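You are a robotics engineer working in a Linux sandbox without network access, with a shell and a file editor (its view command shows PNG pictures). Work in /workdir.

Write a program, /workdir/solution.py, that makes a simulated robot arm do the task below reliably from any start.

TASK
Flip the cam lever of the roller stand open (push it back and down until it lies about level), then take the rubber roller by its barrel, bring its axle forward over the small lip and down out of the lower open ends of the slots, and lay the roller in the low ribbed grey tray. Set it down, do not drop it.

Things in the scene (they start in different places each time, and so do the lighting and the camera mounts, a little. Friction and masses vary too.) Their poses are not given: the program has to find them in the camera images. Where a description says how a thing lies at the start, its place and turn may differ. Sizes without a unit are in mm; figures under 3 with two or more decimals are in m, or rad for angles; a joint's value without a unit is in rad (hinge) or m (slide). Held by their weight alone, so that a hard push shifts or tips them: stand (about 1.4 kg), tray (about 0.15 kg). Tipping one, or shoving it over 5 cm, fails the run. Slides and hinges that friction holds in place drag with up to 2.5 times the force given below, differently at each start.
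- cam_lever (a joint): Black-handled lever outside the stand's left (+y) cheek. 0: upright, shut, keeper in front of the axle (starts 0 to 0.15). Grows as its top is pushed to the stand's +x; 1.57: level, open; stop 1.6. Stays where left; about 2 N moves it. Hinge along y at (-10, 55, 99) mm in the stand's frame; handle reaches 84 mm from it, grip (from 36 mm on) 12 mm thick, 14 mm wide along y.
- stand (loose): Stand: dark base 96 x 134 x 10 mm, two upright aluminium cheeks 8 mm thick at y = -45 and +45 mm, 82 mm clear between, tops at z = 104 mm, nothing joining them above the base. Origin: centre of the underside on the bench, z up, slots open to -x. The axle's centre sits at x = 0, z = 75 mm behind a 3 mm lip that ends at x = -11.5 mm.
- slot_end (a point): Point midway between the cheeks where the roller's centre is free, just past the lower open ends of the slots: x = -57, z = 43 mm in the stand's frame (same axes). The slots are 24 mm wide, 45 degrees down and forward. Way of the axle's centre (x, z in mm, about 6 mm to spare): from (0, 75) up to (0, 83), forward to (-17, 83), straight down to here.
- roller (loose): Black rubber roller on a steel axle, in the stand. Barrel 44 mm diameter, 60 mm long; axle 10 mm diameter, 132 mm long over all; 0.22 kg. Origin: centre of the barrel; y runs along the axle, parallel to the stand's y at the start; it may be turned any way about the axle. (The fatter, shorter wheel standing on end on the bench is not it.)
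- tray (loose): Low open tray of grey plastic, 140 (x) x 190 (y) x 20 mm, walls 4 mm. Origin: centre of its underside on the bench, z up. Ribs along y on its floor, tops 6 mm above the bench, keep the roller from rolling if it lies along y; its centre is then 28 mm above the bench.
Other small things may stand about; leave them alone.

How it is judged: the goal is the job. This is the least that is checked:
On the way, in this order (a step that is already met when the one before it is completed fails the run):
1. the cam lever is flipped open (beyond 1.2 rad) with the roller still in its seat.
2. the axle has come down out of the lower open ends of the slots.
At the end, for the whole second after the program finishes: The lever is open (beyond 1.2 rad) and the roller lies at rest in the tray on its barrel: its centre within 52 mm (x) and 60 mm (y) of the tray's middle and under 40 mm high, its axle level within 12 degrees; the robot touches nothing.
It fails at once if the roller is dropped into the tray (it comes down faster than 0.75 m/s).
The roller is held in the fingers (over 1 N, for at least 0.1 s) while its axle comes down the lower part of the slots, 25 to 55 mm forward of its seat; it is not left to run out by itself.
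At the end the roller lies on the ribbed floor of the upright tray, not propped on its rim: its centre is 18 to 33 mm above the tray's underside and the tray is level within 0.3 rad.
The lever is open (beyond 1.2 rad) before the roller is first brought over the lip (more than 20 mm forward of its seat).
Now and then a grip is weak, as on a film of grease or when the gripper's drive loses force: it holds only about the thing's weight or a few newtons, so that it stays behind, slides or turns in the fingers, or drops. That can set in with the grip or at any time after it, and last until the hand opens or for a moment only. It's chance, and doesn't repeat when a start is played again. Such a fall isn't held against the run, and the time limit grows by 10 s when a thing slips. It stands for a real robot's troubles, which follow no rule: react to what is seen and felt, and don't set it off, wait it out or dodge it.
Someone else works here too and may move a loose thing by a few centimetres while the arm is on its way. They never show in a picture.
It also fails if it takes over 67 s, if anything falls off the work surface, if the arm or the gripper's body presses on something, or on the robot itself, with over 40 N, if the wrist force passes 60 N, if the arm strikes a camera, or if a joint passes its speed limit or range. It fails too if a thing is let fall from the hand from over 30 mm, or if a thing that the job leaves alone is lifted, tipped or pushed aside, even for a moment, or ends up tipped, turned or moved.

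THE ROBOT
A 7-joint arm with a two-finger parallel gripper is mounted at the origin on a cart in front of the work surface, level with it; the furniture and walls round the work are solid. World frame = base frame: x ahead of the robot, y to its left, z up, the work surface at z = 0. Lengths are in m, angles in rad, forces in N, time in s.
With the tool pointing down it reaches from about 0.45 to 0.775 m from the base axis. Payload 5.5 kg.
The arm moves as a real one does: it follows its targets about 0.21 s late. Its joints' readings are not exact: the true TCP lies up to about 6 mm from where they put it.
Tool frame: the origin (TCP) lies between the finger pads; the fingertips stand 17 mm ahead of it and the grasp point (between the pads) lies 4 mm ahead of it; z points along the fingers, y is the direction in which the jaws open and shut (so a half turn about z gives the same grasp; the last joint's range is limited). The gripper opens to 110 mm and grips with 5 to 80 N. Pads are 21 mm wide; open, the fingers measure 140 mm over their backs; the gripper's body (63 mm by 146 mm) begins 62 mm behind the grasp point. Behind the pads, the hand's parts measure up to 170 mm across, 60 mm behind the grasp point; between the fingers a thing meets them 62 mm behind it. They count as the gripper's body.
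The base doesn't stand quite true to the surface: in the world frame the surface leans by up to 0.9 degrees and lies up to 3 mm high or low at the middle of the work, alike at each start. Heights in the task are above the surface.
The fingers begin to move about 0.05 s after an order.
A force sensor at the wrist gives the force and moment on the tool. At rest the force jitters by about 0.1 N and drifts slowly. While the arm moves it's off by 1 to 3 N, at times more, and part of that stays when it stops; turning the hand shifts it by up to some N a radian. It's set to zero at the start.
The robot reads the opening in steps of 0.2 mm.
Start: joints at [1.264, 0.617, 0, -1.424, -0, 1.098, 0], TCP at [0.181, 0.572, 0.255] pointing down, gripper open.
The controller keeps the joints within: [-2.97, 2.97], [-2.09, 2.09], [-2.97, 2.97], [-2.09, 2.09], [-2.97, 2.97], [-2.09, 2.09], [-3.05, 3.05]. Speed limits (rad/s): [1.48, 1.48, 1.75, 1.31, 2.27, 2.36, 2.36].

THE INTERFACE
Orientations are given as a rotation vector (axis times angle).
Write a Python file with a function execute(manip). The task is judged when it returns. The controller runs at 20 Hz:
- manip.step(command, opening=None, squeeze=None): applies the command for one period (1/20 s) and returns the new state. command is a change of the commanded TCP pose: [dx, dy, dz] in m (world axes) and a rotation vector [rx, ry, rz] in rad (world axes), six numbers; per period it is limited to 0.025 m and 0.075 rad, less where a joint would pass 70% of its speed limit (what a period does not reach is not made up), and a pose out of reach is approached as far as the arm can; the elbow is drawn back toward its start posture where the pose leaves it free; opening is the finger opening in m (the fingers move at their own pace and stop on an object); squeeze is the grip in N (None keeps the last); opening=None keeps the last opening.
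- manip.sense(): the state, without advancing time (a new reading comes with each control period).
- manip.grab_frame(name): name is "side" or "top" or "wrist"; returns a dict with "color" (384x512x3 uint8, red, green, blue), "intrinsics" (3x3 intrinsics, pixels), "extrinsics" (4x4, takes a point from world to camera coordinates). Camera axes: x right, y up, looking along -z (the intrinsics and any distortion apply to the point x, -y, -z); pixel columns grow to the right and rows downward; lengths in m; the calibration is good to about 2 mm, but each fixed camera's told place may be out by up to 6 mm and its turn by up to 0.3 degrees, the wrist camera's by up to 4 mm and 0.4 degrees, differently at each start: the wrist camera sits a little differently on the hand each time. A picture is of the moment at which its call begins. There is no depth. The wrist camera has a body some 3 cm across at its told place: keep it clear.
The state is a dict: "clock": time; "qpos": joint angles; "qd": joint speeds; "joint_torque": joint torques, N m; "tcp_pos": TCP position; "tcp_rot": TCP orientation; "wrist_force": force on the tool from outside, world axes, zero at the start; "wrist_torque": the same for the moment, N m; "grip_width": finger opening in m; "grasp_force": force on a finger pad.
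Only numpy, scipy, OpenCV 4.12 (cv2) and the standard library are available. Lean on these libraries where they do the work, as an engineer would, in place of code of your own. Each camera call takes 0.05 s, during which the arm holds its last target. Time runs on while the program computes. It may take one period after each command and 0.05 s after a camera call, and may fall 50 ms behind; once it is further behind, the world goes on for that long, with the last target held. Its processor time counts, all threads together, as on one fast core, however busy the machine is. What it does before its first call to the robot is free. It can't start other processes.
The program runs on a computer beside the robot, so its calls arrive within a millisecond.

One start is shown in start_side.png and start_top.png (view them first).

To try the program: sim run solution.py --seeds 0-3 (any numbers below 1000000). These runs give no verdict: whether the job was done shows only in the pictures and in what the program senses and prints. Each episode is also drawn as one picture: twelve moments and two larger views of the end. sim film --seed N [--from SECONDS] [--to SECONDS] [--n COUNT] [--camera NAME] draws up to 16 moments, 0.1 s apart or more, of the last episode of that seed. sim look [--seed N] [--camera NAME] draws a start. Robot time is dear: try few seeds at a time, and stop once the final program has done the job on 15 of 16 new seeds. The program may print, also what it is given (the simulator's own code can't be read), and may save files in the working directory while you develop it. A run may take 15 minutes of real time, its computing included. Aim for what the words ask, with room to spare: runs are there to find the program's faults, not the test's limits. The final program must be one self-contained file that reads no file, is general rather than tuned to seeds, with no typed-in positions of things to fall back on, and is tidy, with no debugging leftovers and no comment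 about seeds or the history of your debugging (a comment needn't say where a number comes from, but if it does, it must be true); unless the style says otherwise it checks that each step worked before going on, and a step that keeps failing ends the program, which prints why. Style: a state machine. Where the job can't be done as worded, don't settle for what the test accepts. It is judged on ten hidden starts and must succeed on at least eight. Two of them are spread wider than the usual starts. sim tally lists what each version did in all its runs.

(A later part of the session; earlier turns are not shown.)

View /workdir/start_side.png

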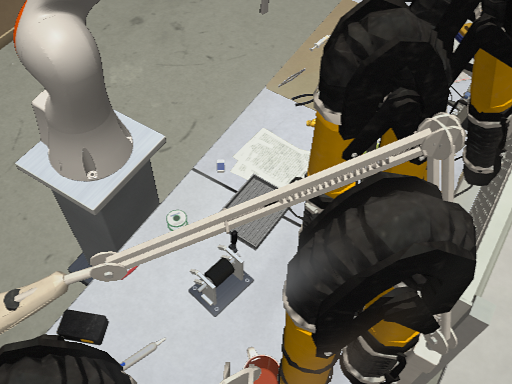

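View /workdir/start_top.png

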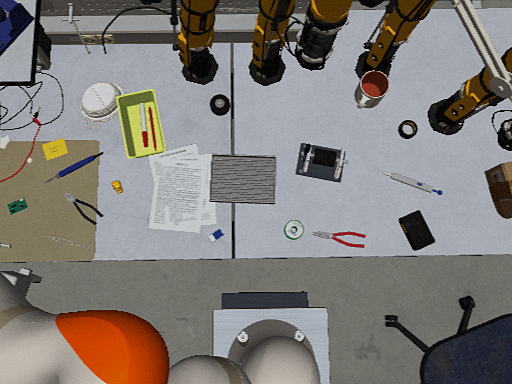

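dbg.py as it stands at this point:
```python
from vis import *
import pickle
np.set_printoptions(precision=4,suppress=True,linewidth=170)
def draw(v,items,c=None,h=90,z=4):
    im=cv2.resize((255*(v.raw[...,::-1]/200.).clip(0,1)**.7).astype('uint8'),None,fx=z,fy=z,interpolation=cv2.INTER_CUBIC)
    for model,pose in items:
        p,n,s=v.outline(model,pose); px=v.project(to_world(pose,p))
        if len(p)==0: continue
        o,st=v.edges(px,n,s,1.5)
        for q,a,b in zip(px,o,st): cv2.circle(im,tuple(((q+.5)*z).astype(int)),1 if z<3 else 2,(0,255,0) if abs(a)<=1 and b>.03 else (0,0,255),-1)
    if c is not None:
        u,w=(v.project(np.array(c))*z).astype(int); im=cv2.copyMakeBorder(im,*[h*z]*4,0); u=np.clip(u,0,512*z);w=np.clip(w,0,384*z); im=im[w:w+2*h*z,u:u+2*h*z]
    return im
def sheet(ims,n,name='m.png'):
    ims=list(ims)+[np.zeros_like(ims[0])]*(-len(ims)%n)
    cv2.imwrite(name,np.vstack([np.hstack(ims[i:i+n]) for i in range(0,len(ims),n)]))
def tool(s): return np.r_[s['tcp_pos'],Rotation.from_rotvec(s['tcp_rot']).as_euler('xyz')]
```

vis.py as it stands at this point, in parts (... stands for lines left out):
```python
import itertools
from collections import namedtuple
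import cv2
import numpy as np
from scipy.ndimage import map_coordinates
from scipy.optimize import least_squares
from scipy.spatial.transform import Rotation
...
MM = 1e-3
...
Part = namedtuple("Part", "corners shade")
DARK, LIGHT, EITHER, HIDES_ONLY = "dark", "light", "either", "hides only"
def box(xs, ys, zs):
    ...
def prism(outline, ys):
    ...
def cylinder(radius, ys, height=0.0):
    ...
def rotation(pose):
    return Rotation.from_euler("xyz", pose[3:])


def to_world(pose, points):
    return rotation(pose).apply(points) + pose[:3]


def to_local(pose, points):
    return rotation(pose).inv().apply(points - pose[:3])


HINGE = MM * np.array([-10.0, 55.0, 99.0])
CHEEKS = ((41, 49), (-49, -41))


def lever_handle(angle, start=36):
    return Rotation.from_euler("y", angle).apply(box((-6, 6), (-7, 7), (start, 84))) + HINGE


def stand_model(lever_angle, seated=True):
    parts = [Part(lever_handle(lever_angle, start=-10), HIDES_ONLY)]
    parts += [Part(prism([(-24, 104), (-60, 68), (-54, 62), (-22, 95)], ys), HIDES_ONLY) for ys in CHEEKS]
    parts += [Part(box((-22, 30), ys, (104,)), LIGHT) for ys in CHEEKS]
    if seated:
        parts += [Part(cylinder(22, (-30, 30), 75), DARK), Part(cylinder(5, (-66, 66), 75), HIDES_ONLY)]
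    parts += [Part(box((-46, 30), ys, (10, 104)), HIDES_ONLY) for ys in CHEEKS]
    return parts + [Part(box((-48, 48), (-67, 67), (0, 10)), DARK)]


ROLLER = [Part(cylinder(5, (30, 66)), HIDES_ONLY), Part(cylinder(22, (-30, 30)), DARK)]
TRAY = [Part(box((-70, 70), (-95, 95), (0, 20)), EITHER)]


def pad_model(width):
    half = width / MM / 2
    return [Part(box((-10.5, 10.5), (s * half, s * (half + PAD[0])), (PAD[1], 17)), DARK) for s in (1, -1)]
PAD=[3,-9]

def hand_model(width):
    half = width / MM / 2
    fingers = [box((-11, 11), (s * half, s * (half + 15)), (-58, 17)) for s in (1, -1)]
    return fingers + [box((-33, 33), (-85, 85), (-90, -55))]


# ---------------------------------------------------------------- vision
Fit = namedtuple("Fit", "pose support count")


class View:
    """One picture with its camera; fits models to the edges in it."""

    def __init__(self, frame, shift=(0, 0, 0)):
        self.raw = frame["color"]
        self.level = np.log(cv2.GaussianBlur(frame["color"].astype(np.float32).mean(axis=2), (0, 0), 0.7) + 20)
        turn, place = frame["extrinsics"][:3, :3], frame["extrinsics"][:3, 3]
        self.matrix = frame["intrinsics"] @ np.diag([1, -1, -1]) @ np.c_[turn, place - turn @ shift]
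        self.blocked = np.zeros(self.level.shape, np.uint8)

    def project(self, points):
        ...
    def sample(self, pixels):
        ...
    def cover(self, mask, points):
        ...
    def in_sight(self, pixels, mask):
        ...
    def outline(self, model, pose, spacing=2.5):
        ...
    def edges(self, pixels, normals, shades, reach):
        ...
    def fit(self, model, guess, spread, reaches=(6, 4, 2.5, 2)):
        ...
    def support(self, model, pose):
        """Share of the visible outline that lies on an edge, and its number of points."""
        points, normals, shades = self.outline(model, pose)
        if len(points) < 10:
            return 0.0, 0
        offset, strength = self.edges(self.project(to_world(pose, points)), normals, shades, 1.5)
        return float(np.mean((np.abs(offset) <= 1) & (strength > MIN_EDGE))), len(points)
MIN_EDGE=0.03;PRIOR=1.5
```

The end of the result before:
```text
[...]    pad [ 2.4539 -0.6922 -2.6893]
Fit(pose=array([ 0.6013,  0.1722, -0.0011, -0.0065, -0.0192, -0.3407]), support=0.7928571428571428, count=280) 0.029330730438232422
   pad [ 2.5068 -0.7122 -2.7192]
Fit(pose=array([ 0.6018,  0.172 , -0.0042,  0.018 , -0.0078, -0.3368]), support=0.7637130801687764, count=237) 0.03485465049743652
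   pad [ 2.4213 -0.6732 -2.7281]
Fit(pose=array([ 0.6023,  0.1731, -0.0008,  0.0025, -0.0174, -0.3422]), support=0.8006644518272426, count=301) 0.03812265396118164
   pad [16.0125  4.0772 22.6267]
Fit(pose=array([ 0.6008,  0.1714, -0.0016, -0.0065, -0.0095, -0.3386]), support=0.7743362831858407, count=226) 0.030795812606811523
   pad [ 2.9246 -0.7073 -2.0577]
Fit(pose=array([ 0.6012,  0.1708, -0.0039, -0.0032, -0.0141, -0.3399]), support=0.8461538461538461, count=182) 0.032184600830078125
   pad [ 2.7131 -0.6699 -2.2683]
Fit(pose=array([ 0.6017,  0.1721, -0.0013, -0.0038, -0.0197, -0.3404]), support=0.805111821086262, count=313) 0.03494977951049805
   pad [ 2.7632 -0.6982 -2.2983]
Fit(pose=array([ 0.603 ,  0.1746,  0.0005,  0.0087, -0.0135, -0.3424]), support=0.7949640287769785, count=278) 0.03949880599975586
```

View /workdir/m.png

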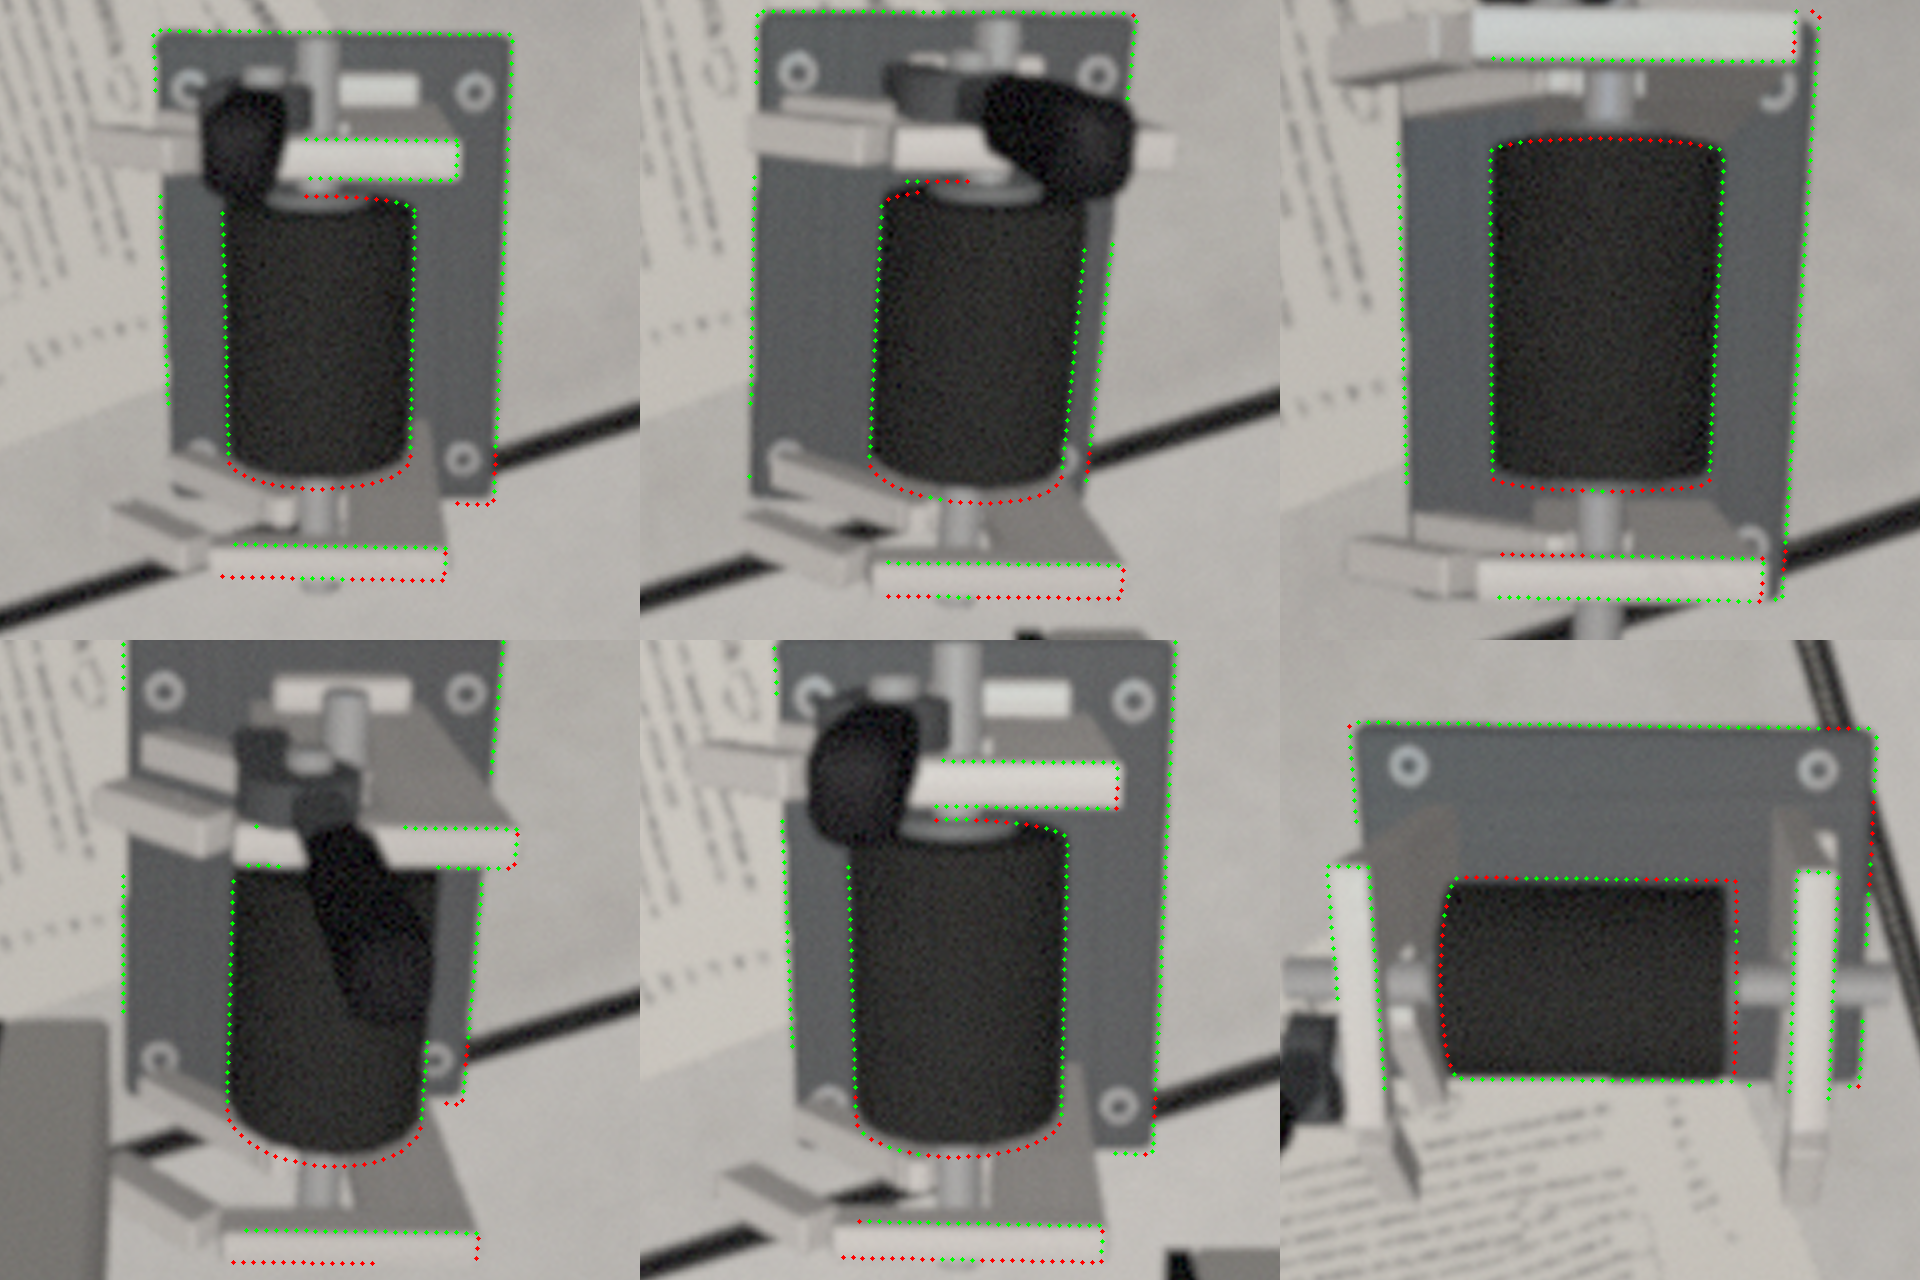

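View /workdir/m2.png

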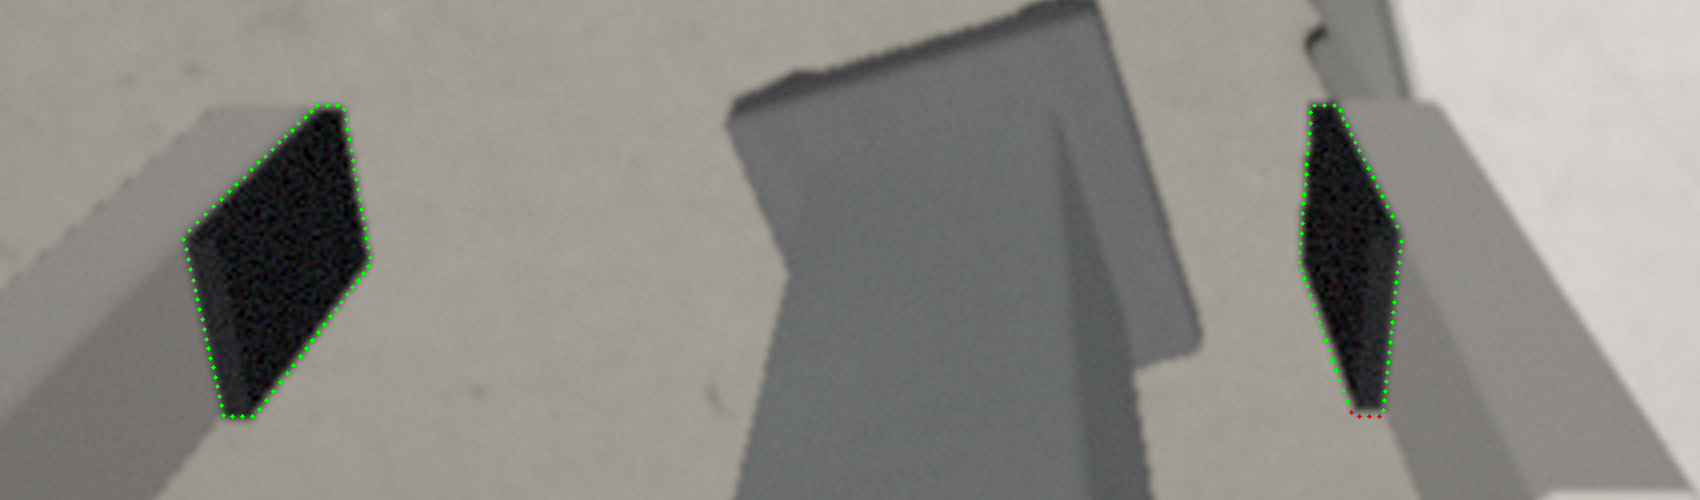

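```bash
cd /workdir; python3 - <<'E'
s=open('vis.py').read()
s=s.replace("Part(cylinder(22, (-30, 30), 75), DARK)","Part(cylinder(22, RUBBER, 75), DARK)").replace("Part(cylinder(22, (-30, 30)), DARK)","Part(cylinder(22, RUBBER), DARK)")
s=s.replace("CHEEKS = ((41, 49), (-49, -41))\n","CHEEKS = ((41, 49), (-49, -41))\nRUBBER = (-28, 28)  # the black part of the barrel, between its hubs\n")
s=s.replace("(s * half, s * (half + PAD[0])), (PAD[1], 17))","(s * half, s * (half + 3)), (-9, 17))").replace("PAD=[3,-9]\n","\n")
s=s.replace('''shift=(0, 0, 0)):''','''correction=np.eye(4)):''').replace('''        turn, place = frame["extrinsics"][:3, :3], frame["extrinsics"][:3, 3]
''','').replace("np.c_[turn, place - turn @ shift]",'frame["extrinsics"][:3] @ correction')
s=s.replace('''def to_local(''','''def matrix(pose):
    return np.vstack([np.c_[rotation(pose).as_matrix(), pose[:3]], [0, 0, 0, 1]])


def to_local(''')
s=s.replace("MIN_EDGE=0.03;PRIOR=1.5\n",'''
    def candidates(self, rectangles, centre, extent, yaws, cell, keep):
        """Likeliest (x, y, yaw) of a thing drawn as level rectangles, within `extent` of `centre`."""
        centre, extent = np.asarray(centre)[:2], np.asarray(extent)
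        half = int((np.linalg.norm(extent) + 0.11) / cell)
        size = 2 * half + 1
        found = []
        for yaw in yaws:
            axes = cell * Rotation.from_euler("z", yaw).as_matrix()[:2, :2]
            grid = np.c_[axes, centre - axes @ [half, half]]
            score = np.zeros((size, size), np.float32)
            for rectangle in rectangles:
                warp = self.matrix @ np.vstack([grid, [0, 0, rectangle.height], [0, 0, 1]])
                flat = cv2.warpPerspective(self.level, warp, (size, size), borderMode=cv2.BORDER_REPLICATE,
                                           flags=cv2.INTER_LINEAR | cv2.WARP_INVERSE_MAP)
                score += rectangle_score(flat, rectangle, cell) / len(rectangles)
            rows, cols = np.nonzero((score == cv2.dilate(score, np.ones((7, 7)))) & (score > 0.1))
            places = np.c_[cols, rows] @ axes.T + grid[:, 2]
            near = np.all(np.abs(places - centre) <= extent, axis=1)
            found += [(value, *place, yaw) for value, place in zip(score[rows, cols][near], places[near])]
        best = []
        for _, x, y, yaw in sorted(found, reverse=True):
            if all(np.hypot(x - other[0], y - other[1]) > 3 * cell for other in best):
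                best.append((x, y, yaw))
                if len(best) == keep:
                    break
        if DEBUG is not None: DEBUG.append(sorted(found, reverse=True))
        return best


def rectangle_score(flat, rectangle, cell):
    """How well a rectangle centred on each pixel of a plan view matches the edges there."""
    slopes = [cv2.Sobel(flat, cv2.CV_32F, *order, scale=1 / 8) for order in ((1, 0), (0, 1))]
    length = np.hypot(*slopes) + 0.04
    across, along = (slope / length for slope in slopes)
    wide, long = (int(round(side / cell)) for side in (rectangle.half_x, rectangle.half_y))
    if rectangle.ribbed:
        across, along = np.abs(across), np.abs(along)
    sides, ends = cv2.blur(across, (1, 2 * long - 1)), cv2.blur(along, (2 * wide - 1, 1))
    sign = 1 if rectangle.ribbed else -1
    rims = np.array([np.roll(sides, -wide, 1), sign * np.roll(sides, wide, 1),
                     np.roll(ends, -long, 0), sign * np.roll(ends, long, 0)])
    score = (rims.mean(axis=0) + rims.min(axis=0)) / 2
    if rectangle.ribbed:
        score += 0.5 * cv2.blur(across - along, (2 * wide - 5, 2 * long - 5))
    return score
MIN_EDGE=0.03;PRIOR=1.5;DEBUG=[]
Rectangle = namedtuple("Rectangle", "half_x half_y height ribbed")
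STAND_PLAN = [Rectangle(0.048, 0.067, 0.010, False), Rectangle(0.022, 0.028, 0.078, False)]
TRAY_PLAN = [Rectangle(0.070, 0.095, 0.018, True)]
''')
open('vis.py','w').write(s)
E
cat > t2.py <<'E'
from dbg import *
import vis,time,sys
p0=pickle.load(open('d/p0.pkl','rb'))
ims=[];P=[]
for i in range(int(sys.argv[1]),int(sys.argv[2])):
    f=dict(p0['top']);f['color']=cv2.imread(f'tops/{i}.png')[...,::-1].copy();v=View(f)
    items=[];txt=''
    for plan,M,yaws in ((STAND_PLAN,stand_model(.08),np.arange(-1,1.01,.1)),(TRAY_PLAN,TRAY,np.arange(-1,1.01,.08))):
        t=time.time()
        c=v.candidates(plan,(.6,0),(.22,.42),yaws,.004,3);t=time.time()-t
        D=vis.DEBUG[-1]; sec=next(d[0] for d in D if np.hypot(d[1]-D[0][1],d[2]-D[0][2])>.03)
        F=[v.fit(M,[x,y,0,0,0,a],[.01,.01,0,0,0,.1],(2.5,2,1.5)) for x,y,a in c]
        txt+=f' | {F[0].pose[[0,1,5]]} {D[0][0]:.2f}/{sec:.2f} {np.array([k.support for k in F]).round(2)} {t:.2f}'
        items.append((M,F[0].pose));P.append(F[0].pose)
    print(i,txt)
    ims.append(draw(v,items,z=1)[80:250,120:420])
sheet(ims,5)
P=np.array(P);print(P[::2].min(0),P[::2].max(0),P[1::2].min(0),P[1::2].max(0))
E
python3 t2.py 0 40
```

View /workdir/m.png

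```text
0  | [ 0.6038  0.1719 -0.3485] 0.44/0.41 [0.89 0.2  0.11] 0.28 | [ 0.5437 -0.2089  0.1121] 0.93/0.40 [1.   0.28 0.38] 0.23
1  | [ 0.6168 -0.1249  0.3261] 0.68/0.40 [0.88 0.19 0.19] 0.18 | [ 0.5702  0.2168 -0.0248] 0.97/0.54 [1.   0.66 0.64] 0.14
2  | [ 0.6409  0.1483 -0.2472] 0.55/0.39 [0.87 0.34 0.21] 0.18 | [ 0.6664 -0.0727 -0.1932] 0.87/0.40 [0.77 0.34 0.48] 0.14
3  | [ 0.5243 -0.0859  0.0751] 0.77/0.39 [0.98 0.22 0.13] 0.17 | [ 0.5746  0.1094 -0.1492] 0.86/0.42 [0.8  0.55 0.4 ] 0.14
4  | [ 0.566   0.1808 -0.2666] 0.48/0.42 [0.86 0.22 0.12] 0.17 | [ 0.512  -0.2058 -0.1266] 0.93/0.47 [1.   0.59 0.4 ] 0.15
5  | [ 0.6061 -0.2069 -0.1266] 0.69/0.42 [0.79 0.21 0.17] 0.16 | [ 0.5027  0.1475 -0.2196] 0.78/0.50 [0.62 0.62 0.66] 0.16
6  | [ 0.58    0.0662 -0.0982] 0.72/0.38 [0.89 0.44 0.19] 0.18 | [ 0.5186 -0.1348 -0.1014] 0.89/0.53 [0.83 0.59 0.48] 0.16
7  | [ 0.5446  0.0109 -0.2032] 0.82/0.40 [0.89 0.18 0.14] 0.19 | [0.5786 0.2256 0.1769] 0.85/0.45 [0.97 0.62 0.51] 0.14
8  | [0.4821 0.2794 0.2228] 0.54/0.39 [0.96 0.2  0.14] 0.19 | [ 0.6118 -0.1908 -0.0375] 0.91/0.45 [0.7  0.56 0.53] 0.18
9  | [ 0.6726 -0.0735  0.1951] 0.73/0.44 [0.84 0.25 0.12] 0.18 | [0.613  0.1252 0.1872] 0.73/0.51 [0.58 0.49 0.51] 0.17
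10  | [ 0.5528  0.1158 -0.215 ] 0.69/0.41 [0.9  0.23 0.13] 0.19 | [ 0.524  -0.1024  0.201 ] 0.87/0.49 [0.62 0.46 0.55] 0.16
11  | [ 0.5268  0.1005 -0.345 ] 0.63/0.39 [0.92 0.22 0.1 ] 0.21 | [ 0.5871 -0.2005 -0.1989] 1.02/0.48 [1.   0.48 0.47] 0.15
12  | [ 0.573  -0.0646 -0.269 ] 0.79/0.42 [0.91 0.17 0.16] 0.18 | [ 0.5998  0.1344 -0.2224] 0.88/0.44 [0.59 0.44 0.58] 0.14
13  | [ 0.6652 -0.2255 -0.1428] 0.60/0.39 [0.8  0.12 0.18] 0.16 | [ 0.7148  0.1007 -0.2249] 0.89/0.47 [1.   0.64 0.51] 0.16
14  | [ 0.5951 -0.069   0.2535] 0.63/0.40 [0.89 0.23 0.16] 0.17 | [0.6338 0.1727 0.1036] 0.87/0.42 [0.94 0.44 0.42] 0.15
15  | [ 0.5096  0.2606 -0.3079] 0.52/0.40 [0.88 0.19 0.19] 0.18 | [ 0.5283 -0.2549 -0.0624] 0.94/0.48 [1.   0.61 0.5 ] 0.16
16  | [ 0.5461 -0.1199 -0.0946] 0.83/0.41 [0.84 0.31 0.12] 0.19 | [0.6049 0.1701 0.1934] 0.85/0.49 [0.54 0.54 0.39] 0.15
17  | [ 0.6749  0.1187 -0.0707] 0.71/0.38 [0.78 0.17 0.28] 0.17 | [ 0.511  -0.0666  0.0768] 0.95/0.56 [1.   0.6  0.55] 0.14
18  | [ 0.5108 -0.1725 -0.2679] 0.85/0.44 [0.9  0.32 0.11] 0.16 | [0.5053 0.1973 0.0482] 0.83/0.51 [0.66 0.8  0.73] 0.14
19  | [ 0.5275 -0.0069 -0.2797] 0.80/0.44 [0.89 0.26 0.14] 0.15 | [0.5821 0.1913 0.0305] 0.81/0.42 [0.58 0.47 0.4 ] 0.13
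20  | [ 0.6325 -0.2233  0.0203] 0.61/0.40 [0.82 0.3  0.15] 0.16 | [0.4823 0.2682 0.2631] 0.92/0.48 [1.   0.66 0.66] 0.16
21  | [ 0.546   0.1142 -0.3158] 0.57/0.37 [0.88 0.2  0.11] 0.17 | [ 0.5573 -0.1126 -0.2126] 0.84/0.38 [0.55 0.51 0.43] 0.14
22  | [ 0.5848 -0.0259  0.1027] 0.84/0.41 [0.94 0.25 0.14] 0.15 | [0.575  0.1716 0.1561] 0.79/0.43 [0.57 0.56 0.64] 0.13
23  | [ 0.6584  0.1353 -0.3156] 0.58/0.42 [0.91 0.37 0.11] 0.16 | [ 0.5067 -0.1675 -0.1645] 0.82/0.41 [0.62 0.36 0.35] 0.13
24  | [ 0.6241 -0.0907  0.0101] 0.80/0.40 [0.88 0.2  0.2 ] 0.17 | [ 0.542   0.1369 -0.2055] 0.87/0.44 [0.99 0.62 0.63] 0.15
25  | [ 0.5658  0.165  -0.1157] 0.63/0.39 [0.98 0.23 0.14] 0.18 | [ 0.5686 -0.105   0.1291] 0.84/0.36 [0.73 0.57 0.29] 0.15
26  | [0.5761 0.0956 0.1617] 0.77/0.38 [0.95 0.23 0.22] 0.17 | [ 0.5521 -0.2309 -0.1578] 0.79/0.34 [0.86 0.34 0.27] 0.14
27  | [ 0.5323 -0.0744 -0.1244] 0.82/0.39 [0.92 0.26 0.16] 0.17 | [ 0.6009  0.1924 -0.1781] 0.84/0.42 [0.65 0.59 0.55] 0.14
28  | [ 0.4903  0.3313 -0.3034] 0.80/0.40 [0.96 0.24 0.18] 0.16 | [ 0.5349 -0.2057  0.2572] 1.02/0.49 [1.   0.59 0.49] 0.14
29  | [ 0.5151  0.2206 -0.1663] 0.53/0.41 [0.84 0.2  0.19] 0.16 | [ 0.5191 -0.0686 -0.0607] 0.87/0.43 [0.9  0.63 0.48] 0.14
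30  | [0.457  0.2516 0.0542] 0.53/0.40 [0.85 0.23 0.18] 0.17 | [ 0.5233 -0.1557 -0.2044] 0.91/0.50 [0.85 0.54 0.47] 0.14
31  | [ 0.5908 -0.2494 -0.0242] 0.73/0.41 [0.86 0.23 0.19] 0.17 | [ 0.5497  0.0363 -0.1597] 0.89/0.45 [0.69 0.56 0.56] 0.22
32  | [ 0.4877 -0.1937 -0.1221] 0.48/0.40 [0.92 0.29 0.19] 0.16 | [0.6229 0.1297 0.0851] 0.84/0.42 [0.82 0.51 0.47] 0.13
33  | [ 0.5186 -0.2343 -0.1471] 0.68/0.42 [0.79 0.19 0.13] 0.16 | [0.4631 0.2276 0.0384] 0.88/0.57 [0.84 0.72 0.78] 0.14
34  | [0.4971 0.2099 0.1423] 0.60/0.38 [0.91 0.18 0.22] 0.16 | [ 0.5664 -0.0072  0.2286] 0.92/0.43 [1.   0.75 0.6 ] 0.13
35  | [ 0.6296 -0.0657  0.3095] 0.62/0.36 [0.91 0.17 0.33] 0.16 | [0.598  0.1324 0.2076] 0.80/0.38 [0.93 0.67 0.42] 0.13
36  | [ 0.466   0.1244 -0.1109] 0.63/0.43 [0.97 0.3  0.19] 0.16 | [ 0.4613 -0.2464  0.1414] 0.84/0.48 [0.95 0.62 0.45] 0.14
37  | [ 0.6059 -0.2404  0.1184] 0.70/0.43 [0.9  0.17 0.24] 0.17 | [ 0.5034  0.1348 -0.2258] 0.87/0.46 [0.92 0.6  0.61] 0.14
38  | [0.4877 0.2082 0.0933] 0.57/0.39 [0.87 0.12 0.2 ] 0.16 | [ 0.4868 -0.2347  0.0037] 0.99/0.64 [1.   0.69 0.57] 0.14
39  | [ 0.6515 -0.0603 -0.097 ] 0.83/0.41 [0.86 0.23 0.17] 0.16 | [ 0.4977  0.0399 -0.1187] 0.82/0.52 [0.86 0.62 0.58] 0.15
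[ 0.457  -0.2494  0.      0.      0.     -0.3485] [0.6749 0.3313 0.     0.     0.     0.3261] [ 0.4613 -0.2549  0.      0.      0.     -0.2258] [0.7148 0.2682 0.     0.     0.     0.2631]
```

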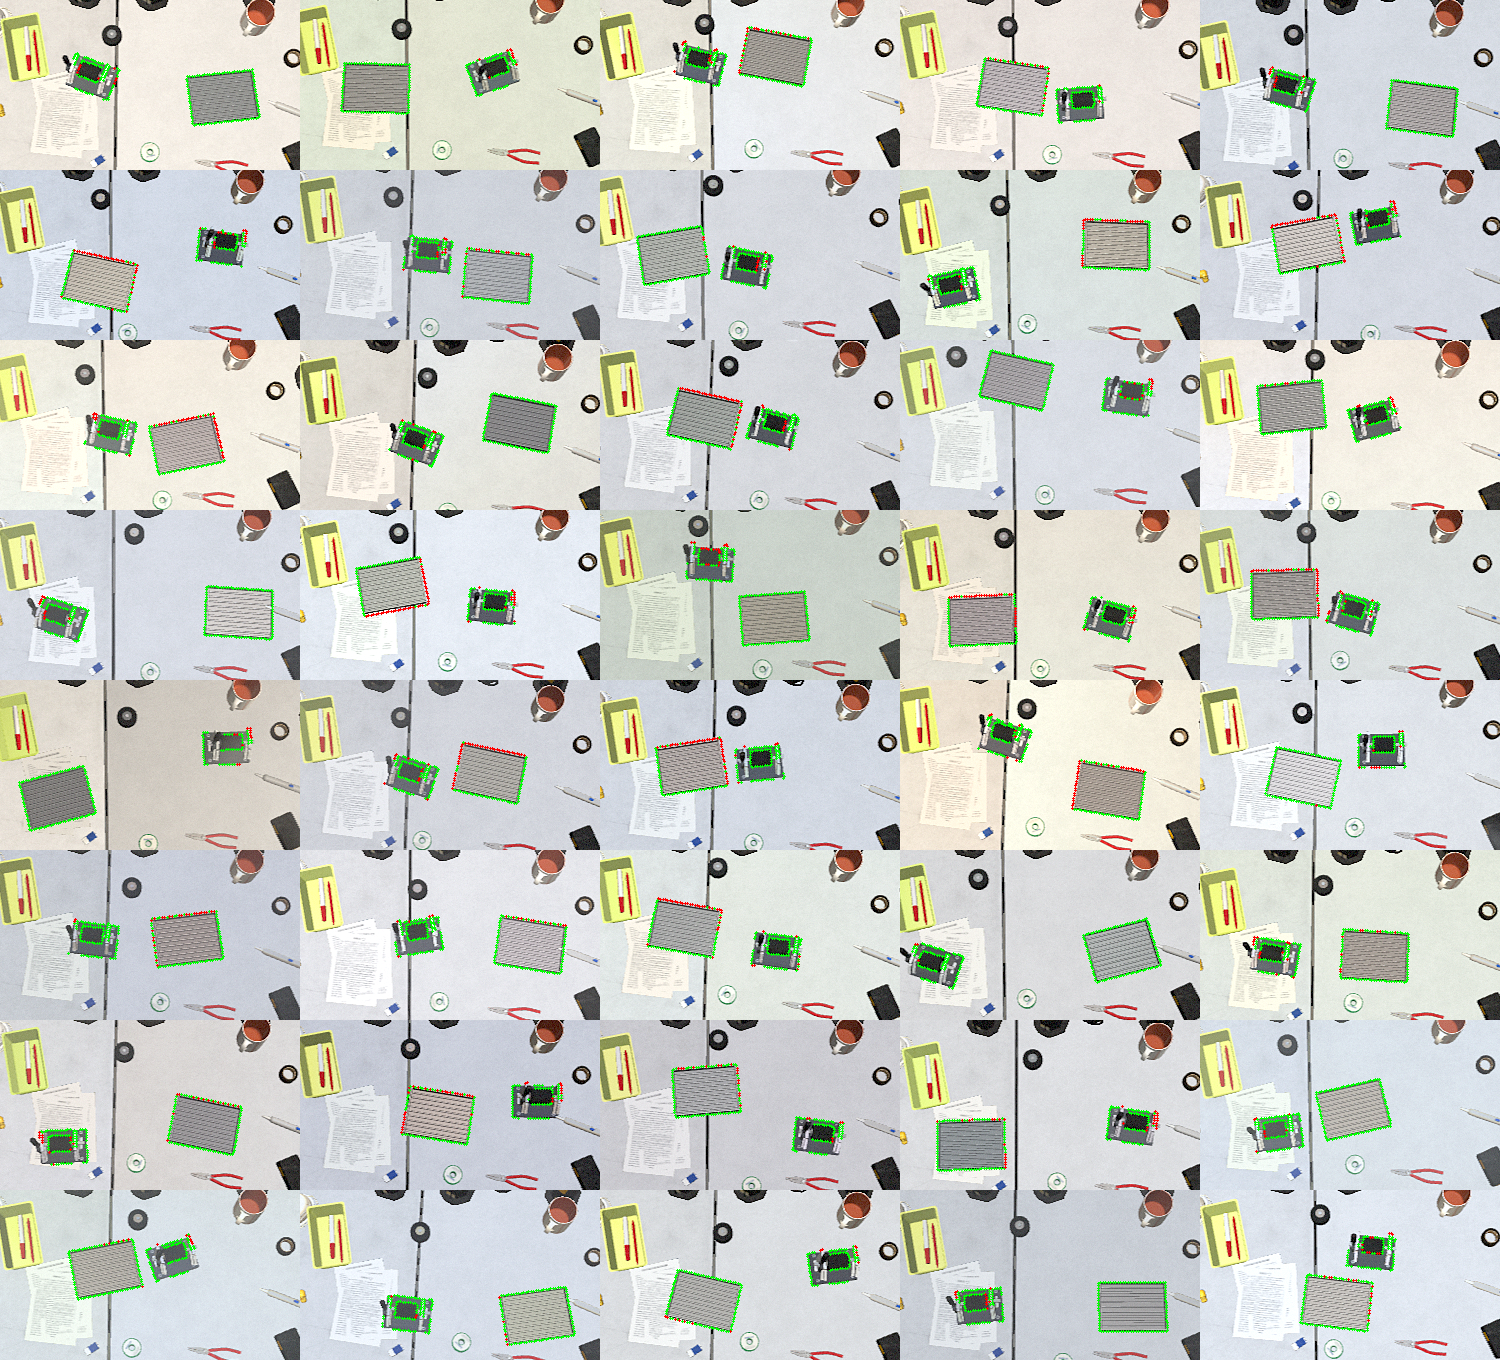

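```bash
cd /workdir; python3 -c "
from dbg import *
f,fr,log=pickle.load(open('d/p1.pkl','rb'))
for s in log[0:72:4]+log[72:175]: print(round(s['clock'],2),s['tcp_pos'],s['wrist_force'].round(2),s['wrist_torque'].round(3),round(s['grip_width'],4),round(s['grasp_force'],1))
"; sed -i 's/box((-70, 70), (-95, 95), (0, 20)), EITHER/box((-70, 70), (-95, 95), (0, 20)), DARK/' vis.py; python3 t2.py 0 40 | cut -d'|' -f3
```

```text
0.1 [0.1812 0.572  0.2545] [-0.02 -0.03  0.05] [ 0.    -0.002 -0.004] 0.1104 0.0
0.3 [0.1827 0.5705 0.2545] [-0.82  0.53  0.22] [ 0.014  0.043 -0.002] 0.1104 0.0
0.5 [0.1919 0.5616 0.2547] [-0.82  0.8   0.33] [0.026 0.05  0.002] 0.1104 0.0
0.7 [0.2106 0.5436 0.2549] [-1.64  0.55  0.07] [0.036 0.04  0.007] 0.1104 0.0
0.9 [0.2375 0.5177 0.2553] [-1.36 -0.32 -0.54] [ 0.025  0.034 -0.002] 0.1104 0.0
1.1 [0.2709 0.4855 0.2558] [-0.3   0.34 -0.41] [0.031 0.025 0.005] 0.1104 0.0
1.3 [0.3092 0.4484 0.2562] [-2.1   0.06 -0.46] [0.024 0.022 0.005] 0.1104 0.0
1.5 [0.3506 0.4083 0.2568] [ 0.49  1.69 -0.03] [0.023 0.005 0.019] 0.1104 0.0
1.7 [0.3932 0.3667 0.2574] [-0.16  0.37 -0.23] [-0.001  0.009 -0.   ] 0.1104 0.0
1.9 [0.4356 0.3253 0.2579] [ 0.68 -0.34 -0.02] [-0.006 -0.013 -0.001] 0.1104 0.0
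2.1 [0.4761 0.2858 0.2585] [-0.27  0.13  1.15] [-0.011 -0.004  0.008] 0.1104 0.0
2.3 [0.5129 0.2497 0.259 ] [0.18 1.18 1.  ] [-0.011 -0.017 -0.011] 0.1104 0.0
2.5 [0.5443 0.2187 0.2594] [-0.32 -0.38 -0.66] [-0.025 -0.028  0.001] 0.1104 0.0
2.7 [0.5686 0.1946 0.2597] [ 0.23  0.4  -0.96] [-0.037 -0.034  0.001] 0.1104 0.0
2.9 [0.5843 0.1789 0.2599] [ 0.87 -0.92  0.26] [-0.034 -0.046  0.003] 0.1104 0.0
3.1 [0.5902 0.173  0.26  ] [ 0.61  0.39 -0.06] [-0.02  -0.026  0.008] 0.1104 0.0
3.3 [0.5912 0.172  0.26  ] [ 0.05  0.03 -0.17] [ 0.009 -0.001 -0.005] 0.1104 0.0
3.5 [0.5914 0.1719 0.26  ] [-0.03  0.2  -0.13] [-0.007  0.009  0.003] 0.1104 0.0
3.8 [0.5913 0.1719 0.2599] [ 0.64 -0.16  0.25] [-0.017 -0.031  0.007] 0.1104 0.0
3.85 [0.5903 0.1722 0.2596] [ 1.76 -0.59  0.45] [-0.043 -0.085  0.001] 0.1104 0.0
3.9 [0.5878 0.173  0.2588] [ 2.14 -1.02 -0.2 ] [-0.053 -0.118  0.005] 0.1104 0.0
3.95 [0.5834 0.1746 0.2575] [ 1.89 -0.07  0.06] [-0.046 -0.12   0.004] 0.1104 0.0
4.0 [0.5771 0.1768 0.2556] [0.57 0.13 0.23] [-0.034 -0.096  0.005] 0.1104 0.0
4.05 [0.5692 0.1797 0.2532] [ 1.3  -0.4   0.63] [-0.014 -0.071 -0.004] 0.1104 0.0
4.1 [0.5605 0.1828 0.2505] [ 0.75 -0.63  0.04] [-0.002 -0.012  0.003] 0.1104 0.0
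4.15 [0.5517 0.1859 0.2479] [-0.13 -0.92 -0.78] [0.027 0.046 0.005] 0.1104 0.0
4.2 [0.5438 0.1886 0.2455] [-0.6  -0.33  0.37] [ 0.042  0.092 -0.001] 0.1104 0.0
4.25 [0.5375 0.1908 0.2437] [-1.69 -0.21  0.05] [0.033 0.101 0.001] 0.1104 0.0
4.3 [0.533  0.1922 0.2423] [-1.15  0.28 -0.08] [ 0.028  0.083 -0.001] 0.1104 0.0
4.35 [0.5301 0.1931 0.2415] [-0.95 -0.03 -1.08] [ 0.028  0.066 -0.001] 0.1104 0.0
4.4 [0.5282 0.1937 0.241 ] [-1.18  0.51 -0.31] [ 0.012  0.034 -0.003] 0.1104 0.0
4.45 [0.5271 0.194  0.2406] [-0.09  0.53 -0.59] [0.007 0.028 0.008] 0.1104 0.0
4.5 [0.5263 0.1942 0.2404] [-0.16  0.17 -0.31] [ 0.002  0.015 -0.01 ] 0.1104 0.0
4.55 [0.5259 0.1943 0.2402] [ 0.16  0.33 -0.21] [0.005 0.011 0.001] 0.1104 0.0
4.6 [0.5256 0.1944 0.2401] [ 0.09  0.24 -0.06] [0.003 0.002 0.003] 0.1104 0.0
4.65 [0.5254 0.1945 0.2401] [ 0.06  0.12 -0.12] [ 0.003 -0.004  0.002] 0.1104 0.0
4.7 [0.5254 0.1945 0.2401] [-0.11 -0.   -0.  ] [ 0.    -0.004  0.004] 0.1104 0.0
4.75 [0.5253 0.1945 0.24  ] [-0.05 -0.08  0.17] [ 0.003 -0.006 -0.001] 0.1104 0.0
4.8 [0.5253 0.1945 0.24  ] [-0.    0.06 -0.11] [-0.005 -0.007 -0.006] 0.1104 0.0
4.85 [0.5252 0.1945 0.24  ] [ 0.02 -0.05 -0.09] [-0.009 -0.002  0.007] 0.1104 0.0
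5.0 [0.5252 0.1945 0.24  ] [-0.03  0.11  0.03] [-0.007 -0.003 -0.002] 0.1104 0.0
5.05 [0.5252 0.1943 0.24  ] [-0.21  0.73  0.03] [0.046 0.006 0.01 ] 0.1104 0.0
5.1 [0.5256 0.193  0.2398] [-1.16  2.17 -0.5 ] [ 0.122  0.019 -0.003] 0.1104 0.0
5.15 [0.5264 0.1897 0.2394] [-2.33  2.28 -0.89] [0.174 0.043 0.005] 0.1104 0.0
5.2 [0.5279 0.1835 0.2387] [-0.53  1.38 -0.6 ] [ 0.173  0.038 -0.007] 0.1104 0.0
5.25 [0.5301 0.1747 0.2378] [-0.44  0.24  0.9 ] [0.124 0.03  0.006] 0.1104 0.0
5.3 [0.5328 0.1636 0.2366] [ 0.57  0.5  -0.4 ] [0.095 0.006 0.001] 0.1104 0.0
5.35 [0.5358 0.1515 0.2353] [0.2  0.31 0.95] [ 0.018 -0.005 -0.007] 0.1104 0.0
5.4 [0.5388 0.1392 0.2339] [-0.79  0.33 -1.84] [-0.052 -0.025  0.007] 0.1104 0.0
5.45 [0.5413 0.1281 0.2328] [-0.   -2.23  0.17] [-0.134 -0.042 -0.006] 0.1104 0.0
5.5 [0.5432 0.1194 0.2318] [-0.37 -3.28 -0.06] [-0.162 -0.042  0.005] 0.1104 0.0
5.55 [0.5445 0.1132 0.2312] [ 0.35 -1.45  0.83] [-0.115 -0.02   0.003] 0.1104 0.0
5.6 [0.5453 0.1092 0.2307] [ 0.03 -1.06  0.21] [-0.089 -0.03   0.001] 0.1104 0.0
5.65 [0.5458 0.1068 0.2304] [-0.32 -0.55  0.21] [-0.052 -0.008 -0.004] 0.1104 0.0
5.7 [0.546  0.1051 0.2302] [ 0.06 -0.67  0.15] [-0.044 -0.016 -0.005] 0.1104 0.0
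5.75 [0.5463 0.1042 0.2302] [ 0.22 -0.51  0.12] [-0.021 -0.022 -0.001] 0.1104 0.0
5.8 [0.5464 0.1035 0.2301] [ 0.22 -0.03 -0.01] [-0.005 -0.008  0.009] 0.1104 0.0
5.85 [0.5465 0.1032 0.23  ] [ 0.07  0.04 -0.14] [-0.002 -0.     0.   ] 0.1104 0.0
5.9 [0.5465 0.103  0.23  ] [ 0.06 -0.04  0.11] [ 0.004 -0.001 -0.   ] 0.1104 0.0
5.95 [0.5465 0.1029 0.23  ] [ 0.24  0.15 -0.01] [ 0.001 -0.005  0.006] 0.1104 0.0
6.0 [0.5465 0.1028 0.23  ] [0.22 0.29 0.04] [ 0.003 -0.003  0.004] 0.1104 0.0
6.05 [0.5465 0.1027 0.23  ] [-0.    0.2  -0.03] [ 0.006  0.    -0.006] 0.1104 0.0
6.1 [0.5465 0.1027 0.23  ] [ 0.04  0.38 -0.03] [0.006 0.002 0.005] 0.1104 0.0
6.25 [0.5466 0.1027 0.23  ] [-0.04  0.25 -0.09] [ 0.007 -0.005  0.001] 0.1104 0.0
6.3 [0.5466 0.1029 0.23  ] [-0.36 -0.5   0.  ] [-0.028 -0.006 -0.004] 0.1013 0.0
6.35 [0.5467 0.1038 0.2299] [-0.38 -1.47  0.37] [-0.099  0.012  0.003] 0.0845 0.0
6.4 [0.5471 0.1063 0.2297] [-0.47 -2.08 -0.44] [-0.14   0.015 -0.   ] 0.0649 0.0
6.45 [0.5477 0.1112 0.2294] [-0.41 -1.99 -0.14] [-0.142  0.016 -0.009] 0.0444 0.0
6.5 [0.5486 0.1185 0.2289] [-1.95 -2.71 -0.51] [-0.144  0.013 -0.005] 0.0236 0.0
6.55 [0.5499 0.1282 0.2282] [-2.   -3.34 -0.37] [-0.124  0.021 -0.003] 0.0084 0.0
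6.6 [0.5514 0.1398 0.2273] [-0.98 -2.24 -0.39] [-0.093  0.007  0.001] 0.003 0.0
6.65 [0.553  0.1528 0.2264] [ 1.24 -1.39 -0.12] [-0.056 -0.006  0.004] 0.001 0.0
6.7 [0.5547 0.1667 0.2254] [ 2.43 -0.68  1.38] [-0.012 -0.016 -0.004] 0.0005 0.0
6.75 [0.5563 0.1808 0.2244] [ 0.11 -0.39  0.04] [ 0.019 -0.006 -0.003] 0.0005 0.0
6.8 [0.5578 0.1944 0.2234] [-0.32  0.21 -0.64] [ 0.071 -0.014 -0.005] 0.0005 0.0
6.85 [0.5591 0.2068 0.2225] [1.69 1.35 1.31] [ 0.111 -0.019  0.007] 0.0005 0.0
6.9 [0.5601 0.2173 0.2217] [-0.42  2.4   1.66] [ 0.149 -0.026 -0.008] 0.0005 0.0
6.95 [0.5608 0.2253 0.2212] [-0.14  2.42  0.3 ] [ 0.139 -0.019 -0.004] 0.0005 0.0
7.0 [0.5612 0.2307 0.2207] [0.08 1.9  0.1 ] [ 0.109 -0.005 -0.008] 0.0005 0.0
7.05 [0.5615 0.2343 0.2204] [0.07 0.71 0.27] [ 0.076 -0.009 -0.004] 0.0005 0.0
7.1 [0.5616 0.2365 0.2202] [0.14 1.1  0.4 ] [ 0.053 -0.01   0.01 ] 0.0005 0.0
7.15 [0.5617 0.2379 0.2201] [0.2  1.   0.54] [ 0.039 -0.011  0.003] 0.0005 0.0
7.2 [0.5618 0.2387 0.2201] [-0.15  0.47  0.06] [ 0.032 -0.006  0.005] 0.0005 0.0
7.25 [0.5618 0.2393 0.22  ] [-0.05  0.46 -0.34] [ 0.016 -0.003 -0.003] 0.0005 0.0
7.3 [0.5619 0.2396 0.22  ] [ 0.04  0.18 -0.12] [ 0.006 -0.011  0.004] 0.0005 0.0
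7.35 [0.5619 0.2398 0.22  ] [0.22 0.14 0.08] [-0.    -0.002  0.006] 0.0005 0.0
7.4 [0.5619 0.2398 0.22  ] [0.04 0.08 0.07] [-0.003 -0.007 -0.001] 0.0005 0.0
7.45 [0.5619 0.2399 0.22  ] [ 0.07  0.09 -0.11] [ 0.005  0.004 -0.001] 0.0005 0.0
7.5 [0.5619 0.24   0.22  ] [ 0.09 -0.06 -0.06] [-0.004 -0.016 -0.004] 0.0005 0.0
7.55 [0.5619 0.24   0.22  ] [ 0.18  0.04 -0.09] [-0.004 -0.008 -0.007] 0.0005 0.0
7.7 [0.5619 0.2401 0.22  ] [ 0.1   0.04 -0.07] [ 0.001 -0.009 -0.001] 0.0005 0.0
7.75 [0.5619 0.2401 0.22  ] [ 0.1   0.06 -0.2 ] [ 0.001 -0.006  0.007] 0.0096 0.0
7.8 [0.5619 0.2401 0.22  ] [ 0.21  0.11 -0.12] [ 0.005 -0.011 -0.003] 0.0264 0.0
7.85 [0.5619 0.2401 0.22  ] [ 0.12  0.02 -0.14] [ 0.    -0.003 -0.001] 0.0378 0.0
7.9 [0.5619 0.2401 0.22  ] [ 0.11  0.11 -0.17] [-0.006 -0.014 -0.   ] 0.0418 0.0
7.95 [0.5619 0.24   0.2199] [ 0.19  0.08 -0.11] [-0.008 -0.002  0.006] 0.0432 0.0
8.0 [0.5619 0.2401 0.22  ] [ 0.15  0.1  -0.12] [ 0.001 -0.015  0.   ] 0.0437 0.0
8.05 [0.5619 0.2401 0.22  ] [ 0.19  0.14 -0.18] [ 0.    -0.009  0.003] 0.0439 0.0
8.1 [0.5619 0.2401 0.22  ] [ 0.22  0.15 -0.06] [-0.008 -0.007 -0.004] 0.0439 0.0
8.15 [0.5619 0.2401 0.22  ] [ 0.15  0.12 -0.06] [-0.001 -0.01   0.011] 0.0439 0.0
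8.2 [0.5619 0.2401 0.22  ] [ 0.2   0.02 -0.15] [-0.003 -0.008 -0.001] 0.0439 0.0
8.25 [0.5619 0.2401 0.22  ] [ 0.17 -0.01 -0.07] [-0.    -0.006  0.004] 0.0439 0.0
8.3 [0.5619 0.2401 0.22  ] [ 0.23  0.06 -0.16] [-0.011 -0.007  0.005] 0.0439 0.0
8.35 [0.5619 0.24   0.22  ] [ 0.12 -0.   -0.01] [-0.002 -0.006  0.003] 0.0439 0.0
8.4 [0.5619 0.2401 0.22  ] [ 0.16 -0.02 -0.14] [ 0.006 -0.011 -0.005] 0.0439 0.0
8.45 [0.5619 0.2401 0.22  ] [ 0.19  0.1  -0.07] [ 0.006 -0.011  0.002] 0.0439 0.0
8.5 [0.5619 0.2401 0.22  ] [ 0.22  0.09 -0.09] [-0.01  -0.007  0.006] 0.0439 0.0
8.55 [0.5619 0.2401 0.22  ] [ 0.1   0.04 -0.14] [-0.008 -0.009  0.002] 0.0439 0.0
8.6 [0.5619 0.2401 0.22  ] [ 0.15  0.03 -0.08] [-0.004 -0.012  0.003] 0.0439 0.0
8.65 [0.5619 0.2401 0.22  ] [ 0.2  -0.03 -0.17] [ 0.002 -0.009 -0.001] 0.0439 0.0
8.7 [0.5619 0.2401 0.22  ] [ 0.21  0.05 -0.13] [ 0.006 -0.009 -0.012] 0.0439 0.0
8.75 [0.5619 0.2401 0.22  ] [ 0.12  0.03 -0.19] [-0.003 -0.009  0.004] 0.0439 0.0
8.8 [0.562  0.2401 0.22  ] [ 0.18  0.02 -0.09] [ 0.    -0.016  0.001] 0.0439 0.0
8.95 [0.5619 0.2401 0.22  ] [ 0.07  0.1  -0.11] [-0.001 -0.01   0.002] 0.0439 0.0
9.0 [0.562  0.2399 0.22  ] [-0.15  0.39  0.09] [0.037 0.003 0.002] 0.053 0.0
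9.05 [0.5624 0.239  0.22  ] [-1.1   1.07  0.1 ] [ 0.101  0.041 -0.003] 0.0667 0.0
9.1 [0.5635 0.2365 0.22  ] [-1.53  1.81 -0.06] [0.13  0.049 0.011] 0.0721 0.0
9.15 [0.5655 0.2319 0.22  ] [-0.34  2.12  0.38] [ 0.121  0.057 -0.001] 0.074 0.0
9.2 [0.5684 0.2254 0.22  ] [-0.52  0.7  -0.56] [ 0.101  0.033 -0.014] 0.0747 0.0
9.25 [0.5721 0.2172 0.22  ] [-0.3   0.99  0.21] [0.059 0.017 0.002] 0.0749 0.0
9.3 [0.5761 0.2082 0.22  ] [-0.45 -0.22 -0.8 ] [ 0.003 -0.002  0.009] 0.0749 0.0
 [ 0.5437 -0.2089  0.1121] 0.93/0.40 [1.   0.24 0.28] 0.13
 [ 0.5702  0.2167 -0.0248] 0.97/0.54 [1.   0.28 0.59] 0.16
 [ 0.6664 -0.0727 -0.1932] 0.87/0.40 [0.77 0.12 0.31] 0.14
 [ 0.5745  0.1095 -0.1473] 0.86/0.42 [0.84 0.49 0.3 ] 0.15
 [ 0.512  -0.2058 -0.1266] 0.93/0.47 [1.   0.39 0.25] 0.13
 [ 0.5018  0.1486 -0.2402] 0.78/0.50 [0.73 0.45 0.53] 0.16
 [ 0.5186 -0.1348 -0.1014] 0.89/0.53 [0.83 0.45 0.44] 0.12
 [0.5786 0.2255 0.1749] 0.85/0.45 [0.93 0.44 0.3 ] 0.15
 [ 0.6118 -0.1908 -0.0375] 0.91/0.45 [0.7  0.18 0.46] 0.13
 [0.6132 0.1251 0.1887] 0.73/0.51 [0.56 0.49 0.4 ] 0.15
 [ 0.524  -0.1024  0.201 ] 0.87/0.49 [0.62 0.48 0.33] 0.14
 [ 0.5871 -0.2005 -0.1989] 1.02/0.48 [1.   0.33 0.51] 0.14
 [ 0.5998  0.1344 -0.2224] 0.88/0.44 [0.59 0.36 0.38] 0.14
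 [ 0.7147  0.1006 -0.2242] 0.89/0.47 [1.   0.56 0.37] 0.14
 [0.6337 0.1728 0.1036] 0.87/0.42 [0.96 0.31 0.34] 0.14
 [ 0.5283 -0.2549 -0.0619] 0.94/0.48 [1.   0.38 0.36] 0.16
 [0.6048 0.1701 0.1897] 0.85/0.49 [0.52 0.51 0.3 ] 0.17
 [ 0.511  -0.0667  0.077 ] 0.95/0.56 [1.   0.49 0.33] 0.19
 [0.5053 0.1968 0.0462] 0.83/0.51 [0.62 0.43 0.46] 0.17
 [0.582  0.1913 0.0291] 0.81/0.42 [0.59 0.4  0.3 ] 0.15
 [0.4823 0.2682 0.2631] 0.92/0.48 [1.   0.65 0.65] 0.12
 [ 0.5573 -0.1126 -0.2126] 0.84/0.38 [0.55 0.48 0.4 ] 0.14
 [0.575  0.1716 0.1549] 0.79/0.43 [0.58 0.4  0.35] 0.14
 [ 0.5067 -0.1675 -0.1645] 0.82/0.41 [0.62 0.22 0.24] 0.11
 [ 0.542   0.1368 -0.2049] 0.87/0.44 [1.   0.62 0.52] 0.18
 [ 0.5686 -0.105   0.1291] 0.84/0.36 [0.73 0.35 0.29] 0.15
 [ 0.5522 -0.2309 -0.1595] 0.79/0.34 [0.85 0.25 0.27] 0.15
 [ 0.6009  0.1923 -0.1773] 0.84/0.42 [0.63 0.45 0.53] 0.14
 [ 0.5349 -0.2057  0.2571] 1.02/0.49 [1.   0.38 0.39] 0.13
 [ 0.5191 -0.0686 -0.0607] 0.87/0.43 [0.9  0.26 0.41] 0.14
 [ 0.5233 -0.1557 -0.2044] 0.91/0.50 [0.85 0.43 0.49] 0.15
 [ 0.5485  0.0367 -0.1455] 0.89/0.45 [0.74 0.49 0.49] 0.22
 [0.6227 0.1296 0.0838] 0.84/0.42 [0.82 0.46 0.29] 0.16
 [0.4631 0.2276 0.0384] 0.88/0.57 [0.84 0.42 0.61] 0.15
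 [ 0.5664 -0.0073  0.2283] 0.92/0.43 [1.   0.66 0.26] 0.15
 [0.5981 0.1325 0.2052] 0.80/0.38 [0.95 0.55 0.29] 0.15
 [ 0.4613 -0.2464  0.1414] 0.84/0.48 [0.95 0.43 0.33] 0.14
 [ 0.5029  0.1347 -0.23  ] 0.87/0.46 [0.88 0.57 0.38] 0.14
 [ 0.4868 -0.2347  0.0053] 0.99/0.64 [1.   0.55 0.45] 0.15
 [ 0.4977  0.0396 -0.1184] 0.82/0.52 [0.82 0.48 0.52] 0.15
[ 0.457  -0.2494  0.      0.      0.     -0.3485] [0.6749 0.3313 0.     0.     0.     0.3261] [ 0.4613 -0.2549  0.      0.      0.     -0.2402] [0.7147 0.2682 0.     0.     0.     0.2631]
```

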